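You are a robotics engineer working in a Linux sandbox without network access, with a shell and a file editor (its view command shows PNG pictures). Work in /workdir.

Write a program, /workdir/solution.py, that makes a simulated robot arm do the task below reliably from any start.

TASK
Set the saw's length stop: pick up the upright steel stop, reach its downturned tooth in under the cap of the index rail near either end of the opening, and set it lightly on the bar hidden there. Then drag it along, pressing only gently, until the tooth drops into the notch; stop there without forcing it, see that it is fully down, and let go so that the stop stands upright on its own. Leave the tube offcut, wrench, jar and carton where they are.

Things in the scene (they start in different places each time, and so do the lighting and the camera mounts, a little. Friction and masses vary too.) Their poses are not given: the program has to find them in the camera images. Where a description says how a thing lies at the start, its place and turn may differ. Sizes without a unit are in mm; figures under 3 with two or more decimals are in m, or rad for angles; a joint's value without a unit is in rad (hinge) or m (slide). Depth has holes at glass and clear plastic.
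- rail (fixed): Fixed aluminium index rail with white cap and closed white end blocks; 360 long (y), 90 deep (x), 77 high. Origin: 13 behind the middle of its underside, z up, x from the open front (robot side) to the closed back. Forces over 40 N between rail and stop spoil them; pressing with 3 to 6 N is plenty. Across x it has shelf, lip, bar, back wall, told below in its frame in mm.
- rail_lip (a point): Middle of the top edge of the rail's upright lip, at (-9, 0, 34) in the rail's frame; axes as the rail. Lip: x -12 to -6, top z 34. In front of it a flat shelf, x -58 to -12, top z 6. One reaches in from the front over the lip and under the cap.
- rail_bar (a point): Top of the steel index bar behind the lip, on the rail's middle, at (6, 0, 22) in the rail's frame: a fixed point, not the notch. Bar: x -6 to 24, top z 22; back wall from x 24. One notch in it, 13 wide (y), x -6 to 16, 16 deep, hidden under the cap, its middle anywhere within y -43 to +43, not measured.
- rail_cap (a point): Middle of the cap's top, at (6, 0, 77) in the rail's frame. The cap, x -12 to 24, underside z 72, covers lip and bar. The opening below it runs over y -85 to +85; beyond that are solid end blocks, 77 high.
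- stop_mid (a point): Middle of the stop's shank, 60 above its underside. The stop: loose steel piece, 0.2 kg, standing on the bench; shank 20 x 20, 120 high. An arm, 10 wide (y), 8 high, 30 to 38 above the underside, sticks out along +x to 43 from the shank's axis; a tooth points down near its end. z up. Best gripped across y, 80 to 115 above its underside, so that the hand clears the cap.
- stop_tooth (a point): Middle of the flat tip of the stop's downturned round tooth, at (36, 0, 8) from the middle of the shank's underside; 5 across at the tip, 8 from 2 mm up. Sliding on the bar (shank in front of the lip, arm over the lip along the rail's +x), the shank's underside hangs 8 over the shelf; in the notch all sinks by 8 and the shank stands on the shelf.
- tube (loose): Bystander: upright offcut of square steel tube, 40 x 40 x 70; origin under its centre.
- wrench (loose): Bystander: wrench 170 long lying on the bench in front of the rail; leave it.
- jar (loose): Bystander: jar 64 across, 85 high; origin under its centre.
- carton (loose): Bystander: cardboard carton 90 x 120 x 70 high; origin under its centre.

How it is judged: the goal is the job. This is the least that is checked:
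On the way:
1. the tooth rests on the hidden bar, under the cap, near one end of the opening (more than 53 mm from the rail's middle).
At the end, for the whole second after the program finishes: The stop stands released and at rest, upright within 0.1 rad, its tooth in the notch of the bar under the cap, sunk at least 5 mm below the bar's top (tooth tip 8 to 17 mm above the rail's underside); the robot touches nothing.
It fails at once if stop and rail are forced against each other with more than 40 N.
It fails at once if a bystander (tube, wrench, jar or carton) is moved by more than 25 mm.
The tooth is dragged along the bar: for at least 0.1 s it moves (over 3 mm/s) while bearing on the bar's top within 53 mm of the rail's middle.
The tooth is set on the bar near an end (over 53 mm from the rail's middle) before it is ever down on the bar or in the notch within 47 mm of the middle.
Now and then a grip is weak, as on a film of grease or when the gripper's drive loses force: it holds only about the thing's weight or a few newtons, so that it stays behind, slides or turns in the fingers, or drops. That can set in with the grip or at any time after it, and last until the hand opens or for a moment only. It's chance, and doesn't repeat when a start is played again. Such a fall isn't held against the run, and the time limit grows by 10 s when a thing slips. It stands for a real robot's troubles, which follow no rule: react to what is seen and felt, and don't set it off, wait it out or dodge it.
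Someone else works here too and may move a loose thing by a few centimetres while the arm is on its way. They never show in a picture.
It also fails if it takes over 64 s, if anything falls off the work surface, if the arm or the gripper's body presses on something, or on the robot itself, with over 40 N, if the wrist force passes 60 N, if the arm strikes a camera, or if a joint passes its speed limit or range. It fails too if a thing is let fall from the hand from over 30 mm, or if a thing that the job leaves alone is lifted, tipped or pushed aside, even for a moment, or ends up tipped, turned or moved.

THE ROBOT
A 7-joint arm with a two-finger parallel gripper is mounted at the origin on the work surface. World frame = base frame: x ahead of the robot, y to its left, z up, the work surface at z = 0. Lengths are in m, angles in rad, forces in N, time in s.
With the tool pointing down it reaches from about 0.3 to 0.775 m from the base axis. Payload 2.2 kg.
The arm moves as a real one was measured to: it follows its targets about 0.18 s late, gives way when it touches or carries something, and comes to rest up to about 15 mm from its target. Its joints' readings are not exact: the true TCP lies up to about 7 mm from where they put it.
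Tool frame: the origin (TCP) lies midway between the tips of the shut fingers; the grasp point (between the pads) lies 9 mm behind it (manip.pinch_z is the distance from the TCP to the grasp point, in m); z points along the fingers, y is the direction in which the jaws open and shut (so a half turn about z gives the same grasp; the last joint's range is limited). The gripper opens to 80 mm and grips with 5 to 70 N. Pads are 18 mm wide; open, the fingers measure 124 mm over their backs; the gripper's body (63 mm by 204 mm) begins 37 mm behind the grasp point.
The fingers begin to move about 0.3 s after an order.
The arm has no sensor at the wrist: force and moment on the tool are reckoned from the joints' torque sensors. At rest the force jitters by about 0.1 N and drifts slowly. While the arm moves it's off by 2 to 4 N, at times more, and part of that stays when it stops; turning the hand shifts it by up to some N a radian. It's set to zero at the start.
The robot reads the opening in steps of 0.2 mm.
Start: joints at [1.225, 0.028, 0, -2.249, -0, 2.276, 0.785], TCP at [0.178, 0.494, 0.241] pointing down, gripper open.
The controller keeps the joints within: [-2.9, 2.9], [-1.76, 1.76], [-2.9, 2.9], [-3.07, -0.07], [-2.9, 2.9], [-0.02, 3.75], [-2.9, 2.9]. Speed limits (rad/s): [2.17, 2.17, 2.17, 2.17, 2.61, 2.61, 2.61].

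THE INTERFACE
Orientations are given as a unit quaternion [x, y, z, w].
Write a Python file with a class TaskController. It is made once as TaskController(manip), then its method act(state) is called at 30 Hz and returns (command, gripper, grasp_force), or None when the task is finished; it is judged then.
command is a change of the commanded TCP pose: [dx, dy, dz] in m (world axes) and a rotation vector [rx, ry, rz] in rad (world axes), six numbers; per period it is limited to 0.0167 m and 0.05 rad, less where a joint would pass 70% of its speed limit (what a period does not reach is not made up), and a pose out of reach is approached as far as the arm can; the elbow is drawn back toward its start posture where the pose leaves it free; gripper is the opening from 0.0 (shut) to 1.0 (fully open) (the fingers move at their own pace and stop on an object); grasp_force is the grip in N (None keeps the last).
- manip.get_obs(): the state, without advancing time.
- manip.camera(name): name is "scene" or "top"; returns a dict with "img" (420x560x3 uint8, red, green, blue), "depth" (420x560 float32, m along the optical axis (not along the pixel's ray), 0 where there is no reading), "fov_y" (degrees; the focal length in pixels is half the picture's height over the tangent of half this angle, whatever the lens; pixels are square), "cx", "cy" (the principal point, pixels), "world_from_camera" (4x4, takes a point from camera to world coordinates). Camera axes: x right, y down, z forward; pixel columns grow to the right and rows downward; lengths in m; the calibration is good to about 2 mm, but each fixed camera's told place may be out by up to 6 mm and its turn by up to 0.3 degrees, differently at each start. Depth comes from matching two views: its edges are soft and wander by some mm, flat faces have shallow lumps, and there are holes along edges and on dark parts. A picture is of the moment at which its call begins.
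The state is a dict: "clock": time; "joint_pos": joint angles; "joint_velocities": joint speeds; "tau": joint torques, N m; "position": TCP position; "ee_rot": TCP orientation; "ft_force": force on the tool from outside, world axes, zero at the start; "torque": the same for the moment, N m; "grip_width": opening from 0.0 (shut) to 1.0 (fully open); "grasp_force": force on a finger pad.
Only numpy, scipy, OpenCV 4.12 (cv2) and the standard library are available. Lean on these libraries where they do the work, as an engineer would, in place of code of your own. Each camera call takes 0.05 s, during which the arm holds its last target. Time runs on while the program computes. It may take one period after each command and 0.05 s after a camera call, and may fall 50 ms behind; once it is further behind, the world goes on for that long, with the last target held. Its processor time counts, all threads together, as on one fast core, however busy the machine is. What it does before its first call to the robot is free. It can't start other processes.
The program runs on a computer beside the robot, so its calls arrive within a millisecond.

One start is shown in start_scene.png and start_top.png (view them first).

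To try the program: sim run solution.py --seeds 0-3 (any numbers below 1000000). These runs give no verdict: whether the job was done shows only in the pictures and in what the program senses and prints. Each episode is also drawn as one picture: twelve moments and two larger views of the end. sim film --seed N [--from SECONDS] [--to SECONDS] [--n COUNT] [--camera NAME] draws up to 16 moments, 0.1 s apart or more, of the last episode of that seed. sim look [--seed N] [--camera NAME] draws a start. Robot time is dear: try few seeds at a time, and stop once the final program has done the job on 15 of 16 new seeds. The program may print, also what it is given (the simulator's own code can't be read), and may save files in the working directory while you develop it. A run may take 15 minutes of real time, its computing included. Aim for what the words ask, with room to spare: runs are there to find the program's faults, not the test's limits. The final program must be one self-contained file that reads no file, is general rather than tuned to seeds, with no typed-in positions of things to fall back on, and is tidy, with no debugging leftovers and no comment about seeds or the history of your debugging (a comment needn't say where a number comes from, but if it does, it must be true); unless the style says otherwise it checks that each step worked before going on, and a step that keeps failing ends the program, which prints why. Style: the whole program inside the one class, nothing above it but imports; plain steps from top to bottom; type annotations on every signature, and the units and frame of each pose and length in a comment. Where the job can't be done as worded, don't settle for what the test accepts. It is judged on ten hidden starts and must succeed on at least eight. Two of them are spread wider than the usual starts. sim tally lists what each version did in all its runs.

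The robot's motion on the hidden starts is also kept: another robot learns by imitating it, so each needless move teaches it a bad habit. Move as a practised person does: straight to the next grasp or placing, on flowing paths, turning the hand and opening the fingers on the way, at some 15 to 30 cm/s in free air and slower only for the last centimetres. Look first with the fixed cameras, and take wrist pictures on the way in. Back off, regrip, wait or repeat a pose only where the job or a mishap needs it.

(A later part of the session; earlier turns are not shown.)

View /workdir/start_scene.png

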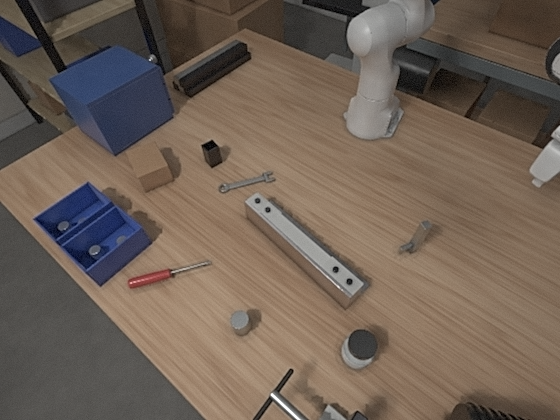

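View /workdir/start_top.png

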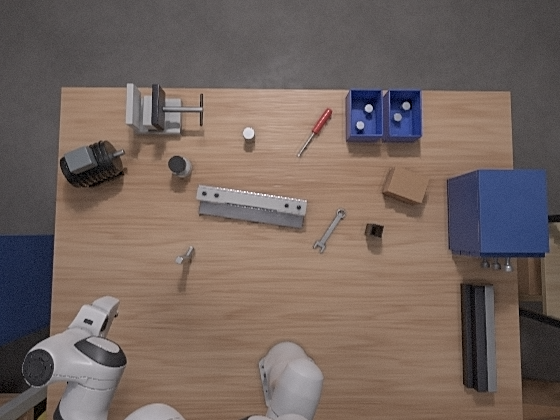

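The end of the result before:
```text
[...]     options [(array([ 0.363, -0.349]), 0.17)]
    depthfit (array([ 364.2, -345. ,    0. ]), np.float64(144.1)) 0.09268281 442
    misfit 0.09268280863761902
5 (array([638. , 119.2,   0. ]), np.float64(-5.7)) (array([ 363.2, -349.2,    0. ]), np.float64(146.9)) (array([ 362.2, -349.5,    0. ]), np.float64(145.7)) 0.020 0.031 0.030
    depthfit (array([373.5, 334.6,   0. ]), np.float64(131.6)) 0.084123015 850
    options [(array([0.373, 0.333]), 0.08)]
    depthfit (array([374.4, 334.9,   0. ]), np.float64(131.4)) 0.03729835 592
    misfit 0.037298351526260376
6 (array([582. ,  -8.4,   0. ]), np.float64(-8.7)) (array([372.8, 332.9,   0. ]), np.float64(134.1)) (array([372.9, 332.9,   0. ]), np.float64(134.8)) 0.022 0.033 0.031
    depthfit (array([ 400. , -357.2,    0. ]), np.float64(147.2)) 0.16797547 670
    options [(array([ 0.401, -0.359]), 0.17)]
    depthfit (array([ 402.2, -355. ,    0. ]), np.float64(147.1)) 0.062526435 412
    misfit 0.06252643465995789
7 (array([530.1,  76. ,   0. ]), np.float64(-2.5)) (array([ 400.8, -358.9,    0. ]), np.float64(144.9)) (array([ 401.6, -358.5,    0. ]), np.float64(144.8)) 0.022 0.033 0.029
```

```bash
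cd /workdir; python3 - <<'E'
s=open('solution.py').read()
s=s.replace('''                    options.append(self.fit_stop(self.first, guesses, [0.01, 0.01, 0, 0, 0, 0.3], 0.14))
''','''                    rough = self.fit_stop(self.first, guesses, [0.01, 0.01, 0, 0, 0, 0.3], 0.14)[0]
                    guesses = [rough @ self.pose([0, 0, 0], [0, 0, yaw]) for yaw in np.arange(0, 6.2, np.pi / 8)]
                    options.append(self.fit_stop(self.first, guesses, [0.01, 0.01, 0, 0, 0, 0.3], 0.14))
''')
open('solution.py','w').write(s)
E
python3 dev/off1.py | grep -v '^ ' | head -1
cat > dev/logged.py <<'E'
import sys, pickle, os, time, numpy as np
sys.path.insert(0,'/workdir')
import solution
from scipy.spatial.transform import Rotation as R
def fmt(x):
    if getattr(x,'shape',0)==(4,4):
        return '[%.1f %.1f %.1f | %.1f %.1f %.1f]'%(*(x[:3,3]*1e3),*R.from_matrix(x[:3,:3]).as_euler('xyz',degrees=True))
    if getattr(x,'shape',0)==(3,): return '(%.1f %.1f %.1f)'%tuple(x*1e3)
    if isinstance(x,(float,np.floating)): return '%.4g'%x
    return str(x)
class Tap:
    def __init__(s,m,o): s.m=m; s.o=o; s.pinch_z=m.pinch_z
    def get_obs(s): return s.m.get_obs()
    def camera(s,n):
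        st=s.m.get_obs(); c=s.m.camera(n); s.o.pics.append((s.o.tag,n,st,c)); return c
class TaskController(solution.TaskController):
    QUIET=('depthfit','misfit','options')
    def __init__(s,m):
        s.log=[]; s.pics=[]; s.notes=[]; s.tag=''; super().__init__(Tap(m,s))
    def note(s,tag,*v):
        s.notes.append((s.state['clock'],tag,v,len(s.pics)-1))
        if not v: s.tag=tag
        elif tag not in s.QUIET: print('%.2f'%s.state['clock'],tag,*map(fmt,v))
    def save(s):
        key='%d_%d'%(s.rail[0,3]*1e3,s.rail[1,3]*1e3); print('saved',key,'rail',fmt(s.rail),'t=%.1f'%s.state['clock'])
        cams={n:{k:v for k,v in c.items() if k!='rays'} for n,c in s.cameras.items()}
        pickle.dump(dict(log=s.log,pics=s.pics,notes=s.notes,cams=cams,rail=s.rail),open(f'/workdir/data/run_{key}.pkl','wb'))
    def act(s,st):
        try: r=super().act(st)
        except Exception: s.save(); raise
        if r is None: s.save(); return None
        s.log.append(dict(s.state,tag=s.tag,cmd=s.commanded.copy(),plan=s.planned.copy(),err=s.error.copy(),corr=s.correction.copy(),u=r[0],tooth=s.tooth() if getattr(s,'held',None) is not None else np.full(3,np.nan)))
        return r
E
cat > dev/pl.py <<'E'
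import sys,pickle; sys.path.insert(0,'dev')
from plot import *
d=pickle.load(open(f'data/run_{sys.argv[1]}.pkl','rb')); a,b=(float(sys.argv[2]),float(sys.argv[3])) if len(sys.argv)>2 else (0,99)
log=[l for l in d['log'] if a<=l['clock']<=b]; A=lambda k:np.array([l[k] for l in log]); t=A('clock'); Rr=d['rail'][:3,:3]; T=np.nan_to_num(A('tooth')*1e3)
v=np.gradient(A('position'),t,axis=0)*1e3
plot(t,[('v',np.c_[v,np.linalg.norm(v,axis=1)]),('tooth x,z',np.clip(T[:,[0,2]],-20,45)),('err',A('err')[:,:3]@Rr*1e3),('cmd-pos',np.clip((A('cmd')[:,:3,3]-A('position'))@Rr*1e3,-25,25)),('rot err',np.degrees(A('err')[:,3:])),('F',A('ft_force')@Rr),('grip',np.c_[A('grip_width')*80,A('grasp_force')])],'pics/a.png',A('tag'),H=200)
E
sim run dev/logged.py --seeds 0-2
```

```text
0 (array([698.4, -18.6,   0. ]), np.float64(-8.5)) (array([ 422.4, -181.8,    0. ]), np.float64(36.3)) (array([ 422.3, -181.8,    0. ]), np.float64(35.2)) 0.020 0.057 0.025
seed 0: ran (14.47 s, 0.07 s of it while the program computed)
  peaks (forces smoothed over 0.04 s; joint_speed as a share of its limit): {'wrist_N': 4.93, 'joint_speed': 0.61}
  printed:
    0.10 found [422.6 308.8 0.0 | 0.0 0.0 -57.8]
    0.80 track [422.4 308.8 0.0 | 0.0 0.0 -58.3]
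    1.15 track [422.4 308.6 0.0 | 0.0 0.0 -58.4]
    1.47 track [422.8 308.3 0.0 | 0.0 0.0 -58.4]
    3.28 gripped [-1.2 -0.8 84.1 | 180.0 0.0 180.0] 19.4
    5.48 held [577.8 29.8 33.1 | 2.4 -0.4 -14.3] 0.05277 (-65.7 72.1 41.3) (-60.4 69.0 37.5)
    8.57 pressed (6.9 66.3 22.7)
    10.40 drop (2.3 25.3 18.4) 0.02271
    11.10 sunk (2.0 22.4 14.8) 0.007929
    saved 664_-61 rail [664.3 -62.0 0.0 | 0.0 0.0 -10.2] t=13.1
seed 1: ran (15.89 s, 0.06 s of it while the program computed)
  peaks (forces smoothed over 0.04 s; joint_speed as a share of its limit): {'wrist_N': 4.57, 'joint_speed': 0.56}
  printed:
    0.10 found [498.4 -211.2 0.0 | 0.0 0.0 -74.9]
    2.26 track [497.9 -211.4 0.0 | 0.0 0.0 -77.2]
    2.61 track [498.0 -211.1 0.0 | 0.0 0.0 -78.1]
    2.89 track [499.1 -209.5 0.0 | 0.0 0.0 -78.6]
    4.71 gripped [2.5 -1.5 82.6 | 180.0 0.0 180.0] 19.4
    6.74 held [595.1 30.6 29.8 | -0.5 -0.4 4.9] 0.04123 (-57.3 -68.2 38.0) (-60.2 -74.6 38.1)
    9.69 pressed (6.9 -66.4 22.0)
    11.86 drop (2.2 -17.4 18.3) 0.02203
    12.56 sunk (1.0 -14.0 14.2) 0.007841
    saved 676_110 rail [676.5 110.2 0.0 | 0.0 0.0 9.2] t=14.5
seed 2: ran (16.54 s, 0.06 s of it while the program computed)
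  peaks (forces smoothed over 0.04 s; joint_speed as a share of its limit): {'wrist_N': 4.76, 'joint_speed': 0.57}; upsets: ['stop was moved 19 mm at 2.5 s']
  printed:
    0.10 found [422.5 -181.8 0.0 | 0.0 0.0 36.5]
    1.96 track [421.7 -182.7 0.0 | 0.0 0.0 34.8]
    2.31 track [423.3 -182.0 0.0 | 0.0 0.0 36.8]
    2.66 track [439.6 -190.0 0.0 | 0.0 0.0 35.4]
    2.74 track [439.7 -190.6 0.0 | 0.0 0.0 35.6]
    4.56 gripped [-3.5 -0.3 82.6 | 180.0 0.0 0.0] 19.4
    6.26 held [591.5 -70.1 26.8 | -1.5 -0.9 -7.1] 0.03039 (-62.3 -65.8 35.4) (-61.4 -70.1 36.2)
    9.18 pressed (6.7 -66.1 23.6)
    12.44 drop (0.0 10.3 19.5) 0.02358
    13.14 sunk (3.1 13.0 15.1) 0.008458
    saved 698_-18 rail [698.4 -18.5 0.0 | 0.0 0.0 -8.5] t=15.2
seed 0 drawn, picture: /workdir/pics/film_12_0.png
seed 1 drawn, picture: /workdir/pics/film_12_1.png
seed 2 drawn, picture: /workdir/pics/film_12_2.png
3 run
```

```bash
cd /workdir; python3 dev/pl.py 698_-18
```

View /workdir/pics/a.png

View /workdir/pics/film_12_1.png

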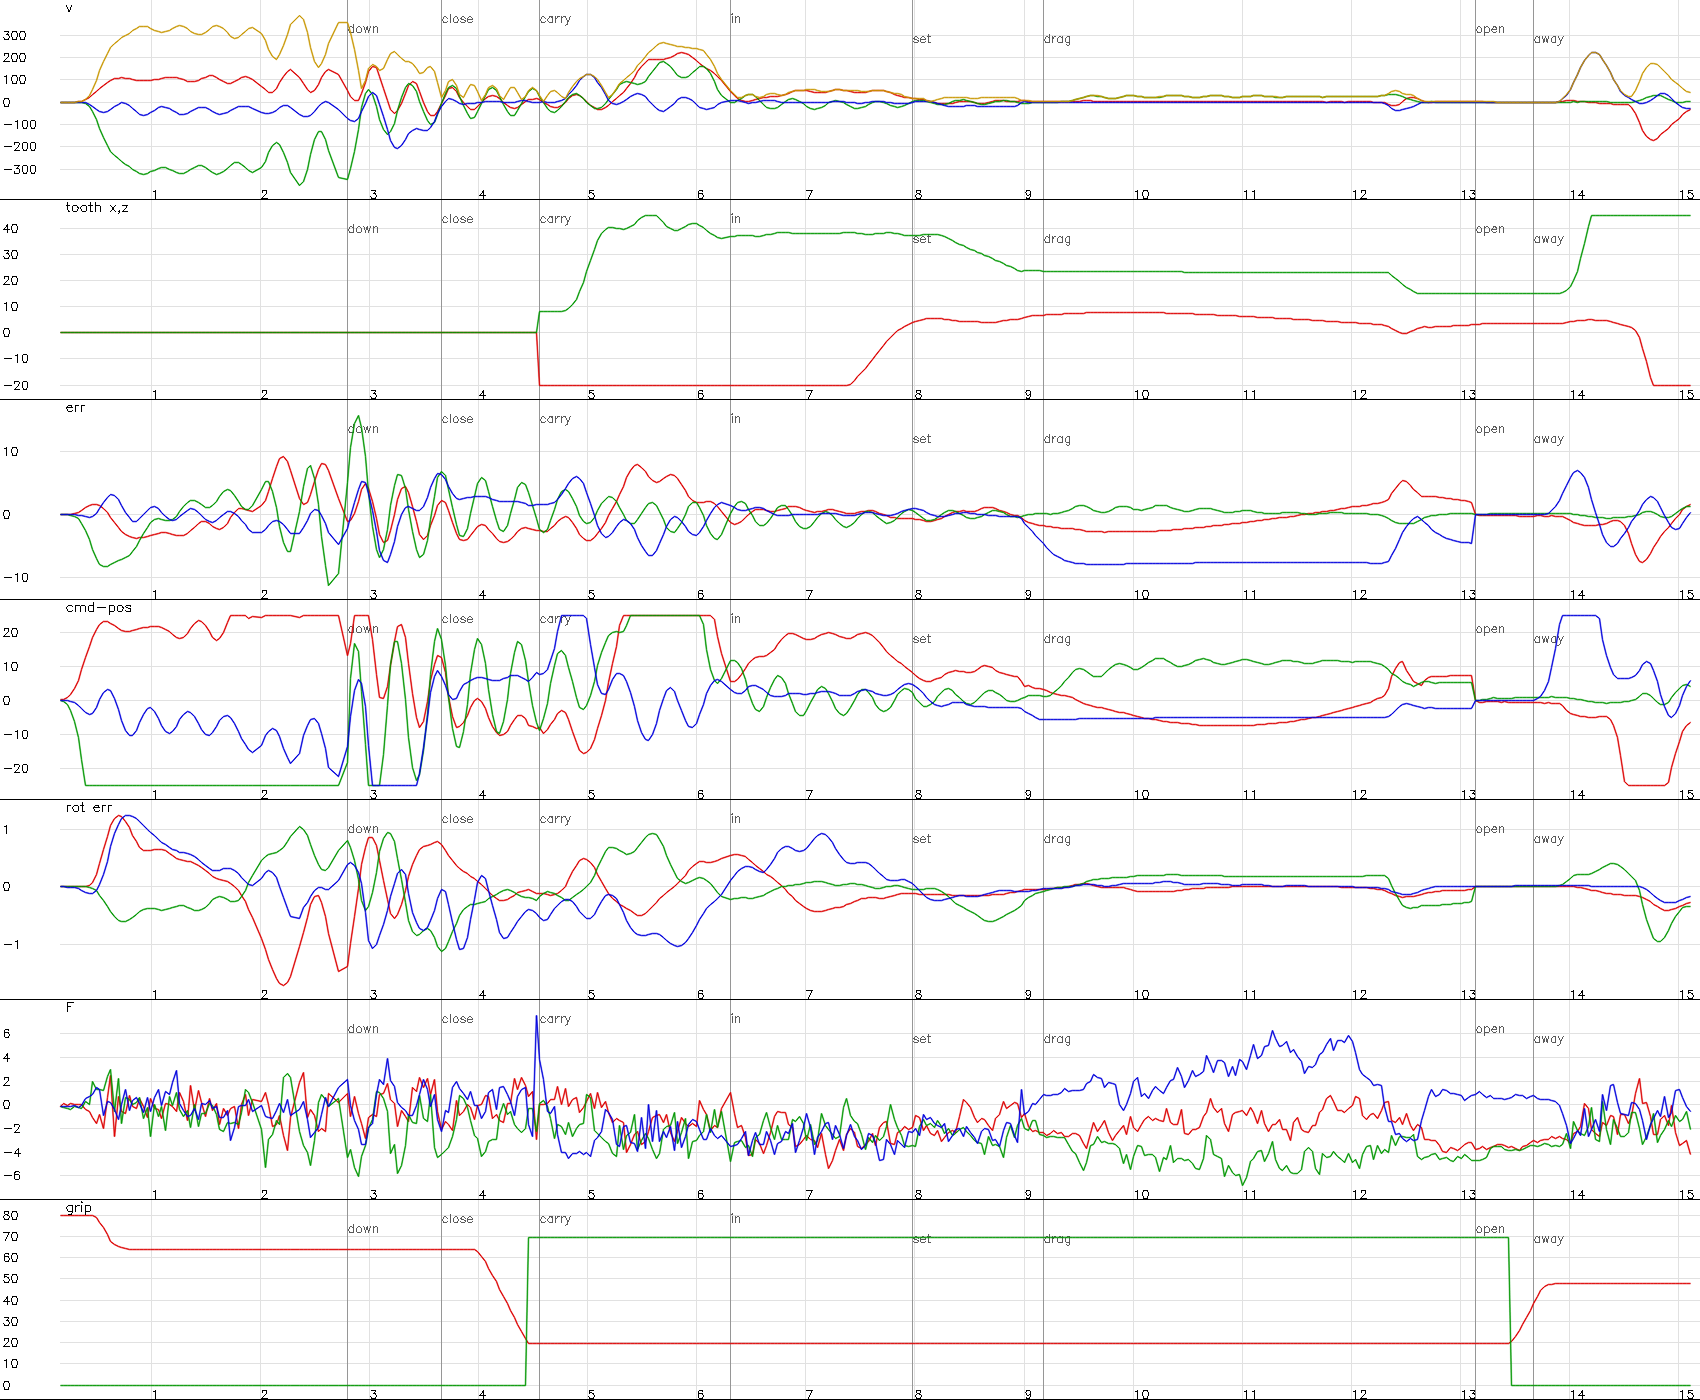

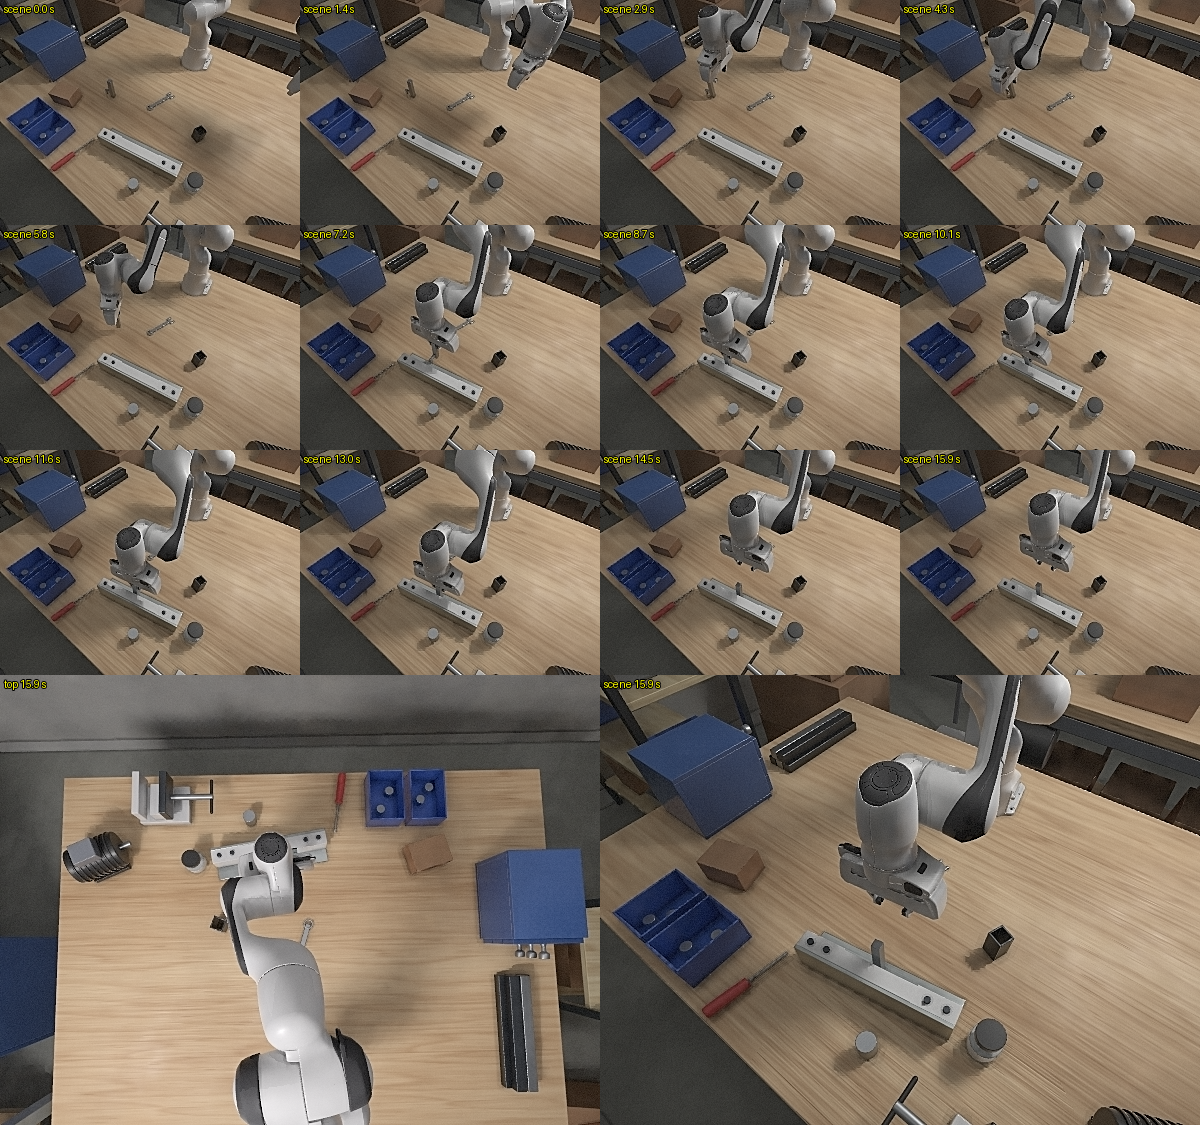

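```bash
cd /workdir; python3 - <<'E'
s=open('dev/plant.py').read()
s=s.replace("s.f+=((qc if i>=1 else s.prev)-s.f)*(1-np.exp(-h/tau));","w=np.clip(i+1-s.th[13]/h,0,1); s.f+=(w*qc+(1-w)*s.prev-s.f)*(1-np.exp(-h/tau));")
open('dev/plant.py','w').write(s)
E
cat > dev/v9.py <<'E'
import sys,os; os.environ['OMP_NUM_THREADS']='1'; sys.path.insert(0,'dev')
from percept import *; from plot import plot; from plant import *
from multiprocessing import Pool
S=[]
for key,a,b in (('698_-18',2.9,8.5),('676_110',3.2,9),('664_-61',1.8,8)):
    L=pickle.load(open(f'data/run_{key}.pkl','rb'))['log']
    if key=='698_-18': print([(round(l['clock'],2),(l['position']-[.4225,-.182,.06]).round(3)) for l in L if 2.35<l['clock']<2.65])
    log=[l for l in L if a<l['clock']<b]; A=lambda k:np.array([l[k] for l in log]); Q=A('joint_pos'); QC=Q.copy(); C=A('cmd')
    off=R.from_quat(log[0]['ee_rot']).as_matrix().T@fk(Q[0])[1]
    for i in range(len(Q)):
        for _ in range(4):
            p,Rm,J,_,_=fk(QC[i]); QC[i]+=np.linalg.pinv(J)@np.r_[C[i,:3,3]-p,R.from_matrix(C[i,:3,:3]@off@Rm.T).as_rotvec()]
    S.append((A('clock'),Q,QC,A('position'),A('joint_velocities'),A('grasp_force'),C[:,:3,3]))
def sim(th,s):
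    t,Q,QC,POS,QD,G,_=s; P=Plant(Q[0],th); P.v=QD[0].copy(); P.f=Q[0]*.4+QC[0]*.6; P.prev=QC[0]; out=[fk(P.q)[0]]
    for i in range(len(t)-1):
        J=fk(P.q)[2]; N=np.eye(7)-np.linalg.pinv(J)@J
        P.step(QC[i],t[i+1]-t[i],2.*(G[i]>20)); out.append(fk(P.q)[0])
    return np.array(out)
th0=np.r_[np.load('data/th.npy')[:13],.012]
def res(x):
    r=[]
    for s in S: e=(sim(th0*np.exp(x),s)-s[3])[15:]*1e3; r+=[e.ravel()*.3,np.diff(e,axis=0).ravel()*2]
    return np.r_[np.concatenate(r),x*2]
with Pool(4) as pool:
    def jac(x): r=pool.map(res,[x]+list(x+.05*np.eye(14))); return (np.array(r[1:])-r[0]).T/.05
    s=least_squares(res,np.zeros(14),jac,max_nfev=12)
th=th0*np.exp(s.x); print(np.round(th,3).tolist(),np.sqrt(np.mean(s.fun**2)),np.sqrt(np.mean(res(s.x*0)**2))); np.save('data/th2.npy',th)
s=S[0]; p=sim(th,s); plot(s[0],[('v'+'xyz'[j],np.gradient(np.c_[s[3][:,j],p[:,j]],s[0],axis=0)*1e3) for j in range(3)],'pics/a.png')
E
python3 dev/v9.py
```

View /workdir/pics/a.png

```text
[(2.36, array([-0.056,  0.147,  0.116])), (2.39, array([-0.053,  0.135,  0.114])), (2.42, array([-0.051,  0.123,  0.112])), (2.46, array([-0.049,  0.114,  0.11 ])), (2.49, array([-0.048,  0.108,  0.108])), (2.52, array([-0.046,  0.103,  0.107])), (2.56, array([-0.042,  0.099,  0.107])), (2.59, array([-0.038,  0.094,  0.107])), (2.62, array([-0.033,  0.088,  0.107]))]
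[384.465, 32.258, 0.842, 0.757, 0.072, 0.804, 0.999, 1.028, 0.46, 1.323, 0.972, 0.192, 1.984, 0.035] 0.49253251684935195 0.7329376667302453
```

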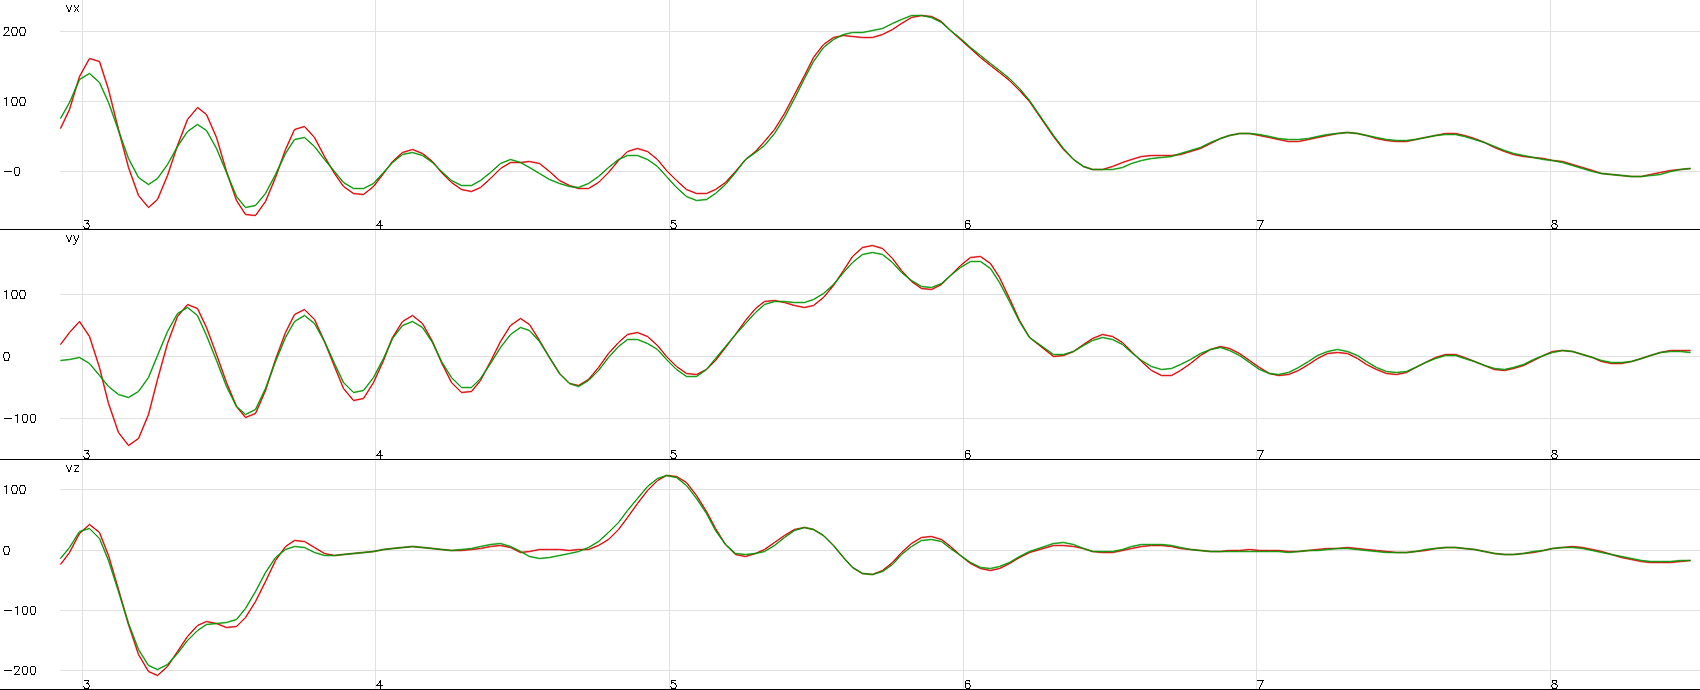

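```bash
cd /workdir; cat > dev/tune.py <<'E'
import sys,os; os.environ['OMP_NUM_THREADS']='1'; sys.path.insert(0,'dev')
import pickle; from plot import plot; from plant import *
from multiprocessing import Pool
import itertools
th=np.load('data/th2.npy'); th[6:13]=np.load('data/th.npy')[6:13]*1.2; log=pickle.load(open('data/ident.pkl','rb'))[0]; q0=[l for l in log if l['clock']>5.5][0]['joint_pos']
def ik(q,p,Rt):
    q=q.copy()
    for _ in range(2):
        a,Rm,J,_,_=fk(q); q+=np.linalg.pinv(J)@np.r_[p-a,R.from_matrix(Rt@Rm.T).as_rotvec()]
    return q
def run(a,show=False):
    mode,kp,kd,ki,var=a; t2=th.copy()
    if var: t2[5]*=1.2; t2[4]*=1.15; t2[6:13]*=1.3
    P=Plant(q0,t2); p0,R0=fk(q0)[:2]; sm=lambda t,a,b:(lambda s:s*s*(3-2*s))(np.clip((t-a)/(b-a),0,1))
    def ref(t):
        t-=3
        return p0+np.array([.1,-.2,0])*(sm(t,-3,-2)*-1+sm(t,-2.2,-1.2)*1)*-.7+np.array([0,0,-.07])*sm(t,-1.4,-.6)+np.array([0,0,.03])*sm(t,0.2,.8)+np.array([.18,.12,0])*sm(t,.6,2.)+np.array([.06,-.008,0])*sm(t,2.,3.4)+np.array([0,0,-.012])*sm(t,3.5,4.2)
    m=np.tile(p0,(3,1)); I=np.zeros(3); e0=np.zeros(3); qc=q0.copy(); L=[]; u=np.zeros((3,3)); corr=np.zeros(3); al=.39
    for i in range(230):
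        t=i/30; p=fk(P.q)[0]; e=m[2]-p
        if mode=='pi': I+=ki*e/30; corr=kp*e+kd*(e-e0)*30+I
        else: d=u[2]+e; I+=(d-I)*ki; corr=I+kp*(d-I)
        e0=e; c=ref(t)+corr
        m[0]+=(ref(t)-m[0])*al; m[1]+=(m[0]-m[1])*al; m[2]+=(m[1]-m[2])*al
        u[0]+=(corr-u[0])*al; u[1]+=(u[0]-u[1])*al; u[2]+=(u[1]-u[2])*al
        qc=ik(qc,c,R0); P.step(qc,1/30,2.*(t>3)); L.append(np.r_[e,corr])
    L=np.array(L)*1e3; t=np.arange(230)/30
    if show: return t,L
    return a,np.abs(L[170:200,2]).max(),np.abs(L[84:93,:3]).max(),np.abs(L[200:,:3]).max(),np.abs(L[:,:3]).max(),np.sqrt((np.diff(L[:,:3],2,axis=0)**2).mean())*10
if __name__=='__main__':
    with Pool(4) as pool:
        for r in pool.map(run,[('pi',0,0,0,0)]+list(itertools.product(['pi'],[.3,.6],[0,.05,.1],[1.5,2.5],[0,1]))+list(itertools.product(['dob'],[0,.5,1],[0],[.2,.4],[0,1]))): print(r[0],np.round(r[1:],2))
    t,L=run(('pi',.5,.05,2,0),True); t,L2=run(('dob',1,0,.2,0),True); plot(t,[('e',L[:,:3]),('corr',L[:,3:]),('e',L2[:,:3]),('corr',L2[:,3:])],'pics/a.png')
E
python3 dev/tune.py
```

View /workdir/pics/a.png

```text
('pi', 0, 0, 0, 0) [ 1.88  3.76  7.76 16.53  1.17]
('pi', 0.3, 0, 1.5, 0) [ 1.12  3.34  2.49 19.03  1.38]
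('pi', 0.3, 0, 1.5, 1) [ 1.39  4.54  3.05 24.8   1.7 ]
('pi', 0.3, 0, 2.5, 0) [ 1.4   3.25  2.24 19.15  1.48]
('pi', 0.3, 0, 2.5, 1) [ 1.68  5.77  2.76 24.96  1.82]
('pi', 0.3, 0.05, 1.5, 0) [ 1.1   3.71  2.33 17.28  1.25]
('pi', 0.3, 0.05, 1.5, 1) [ 1.21  4.68  2.89 22.69  1.51]
('pi', 0.3, 0.05, 2.5, 0) [ 1.01  3.01  2.13 18.01  1.33]
('pi', 0.3, 0.05, 2.5, 1) [ 1.14  3.82  2.62 23.73  1.63]
('pi', 0.3, 0.1, 1.5, 0) [ 1.03  4.16  2.17 15.64  1.19]
('pi', 0.3, 0.1, 1.5, 1) [ 1.13  5.58  2.7  20.5   1.42]
('pi', 0.3, 0.1, 2.5, 0) [ 0.89  3.91  1.88 16.77  1.27]
('pi', 0.3, 0.1, 2.5, 1) [ 1.01  4.82  2.31 22.02  1.53]
('pi', 0.6, 0, 1.5, 0) [ 1.24  1.87  2.07 16.65  1.45]
('pi', 0.6, 0, 1.5, 1) [ 2.06  2.57  2.42 21.98  1.81]
('pi', 0.6, 0, 2.5, 0) [ 1.69  1.52  1.93 17.    1.59]
('pi', 0.6, 0, 2.5, 1) [ 2.57  3.19  2.1  22.29  2.  ]
('pi', 0.6, 0.05, 1.5, 0) [ 1.    2.38  1.95 14.95  1.3 ]
('pi', 0.6, 0.05, 1.5, 1) [ 1.15  2.73  2.46 19.84  1.58]
('pi', 0.6, 0.05, 2.5, 0) [ 0.9   2.17  1.82 15.54  1.37]
('pi', 0.6, 0.05, 2.5, 1) [ 1.34  2.56  2.28 20.76  1.7 ]
('pi', 0.6, 0.1, 1.5, 0) [ 0.96  2.97  1.84 13.76  1.25]
('pi', 0.6, 0.1, 1.5, 1) [ 1.02  3.67  2.32 18.    1.49]
('pi', 0.6, 0.1, 2.5, 0) [ 0.84  2.96  1.7  14.56  1.33]
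('pi', 0.6, 0.1, 2.5, 1) [ 0.93  3.26  2.11 19.18  1.59]
('dob', 0, 0, 0.2, 0) [ 1.65  6.1   2.26 19.44  1.55]
('dob', 0, 0, 0.2, 1) [ 3.24 10.08  3.08 25.49  1.95]
('dob', 0, 0, 0.4, 0) [ 2.34  5.99  2.46 16.96  1.76]
('dob', 0, 0, 0.4, 1) [ 2.04  8.99  2.72 21.54  2.23]
('dob', 0.5, 0, 0.2, 0) [ 2.    4.9   2.38 17.23  1.66]
('dob', 0.5, 0, 0.2, 1) [ 1.66  7.97  2.55 22.24  2.08]
('dob', 0.5, 0, 0.4, 0) [ 2.96  5.43  2.26 16.13  1.84]
('dob', 0.5, 0, 0.4, 1) [ 3.36  8.26  2.62 20.4   2.34]
('dob', 1, 0, 0.2, 0) [ 3.79  4.77  2.26 15.37  1.97]
('dob', 1, 0, 0.2, 1) [ 5.27  7.8   1.65 19.68  2.61]
('dob', 1, 0, 0.4, 0) [ 3.79  4.77  2.26 15.37  1.97]
('dob', 1, 0, 0.4, 1) [ 5.27  7.8   1.65 19.68  2.61]
```

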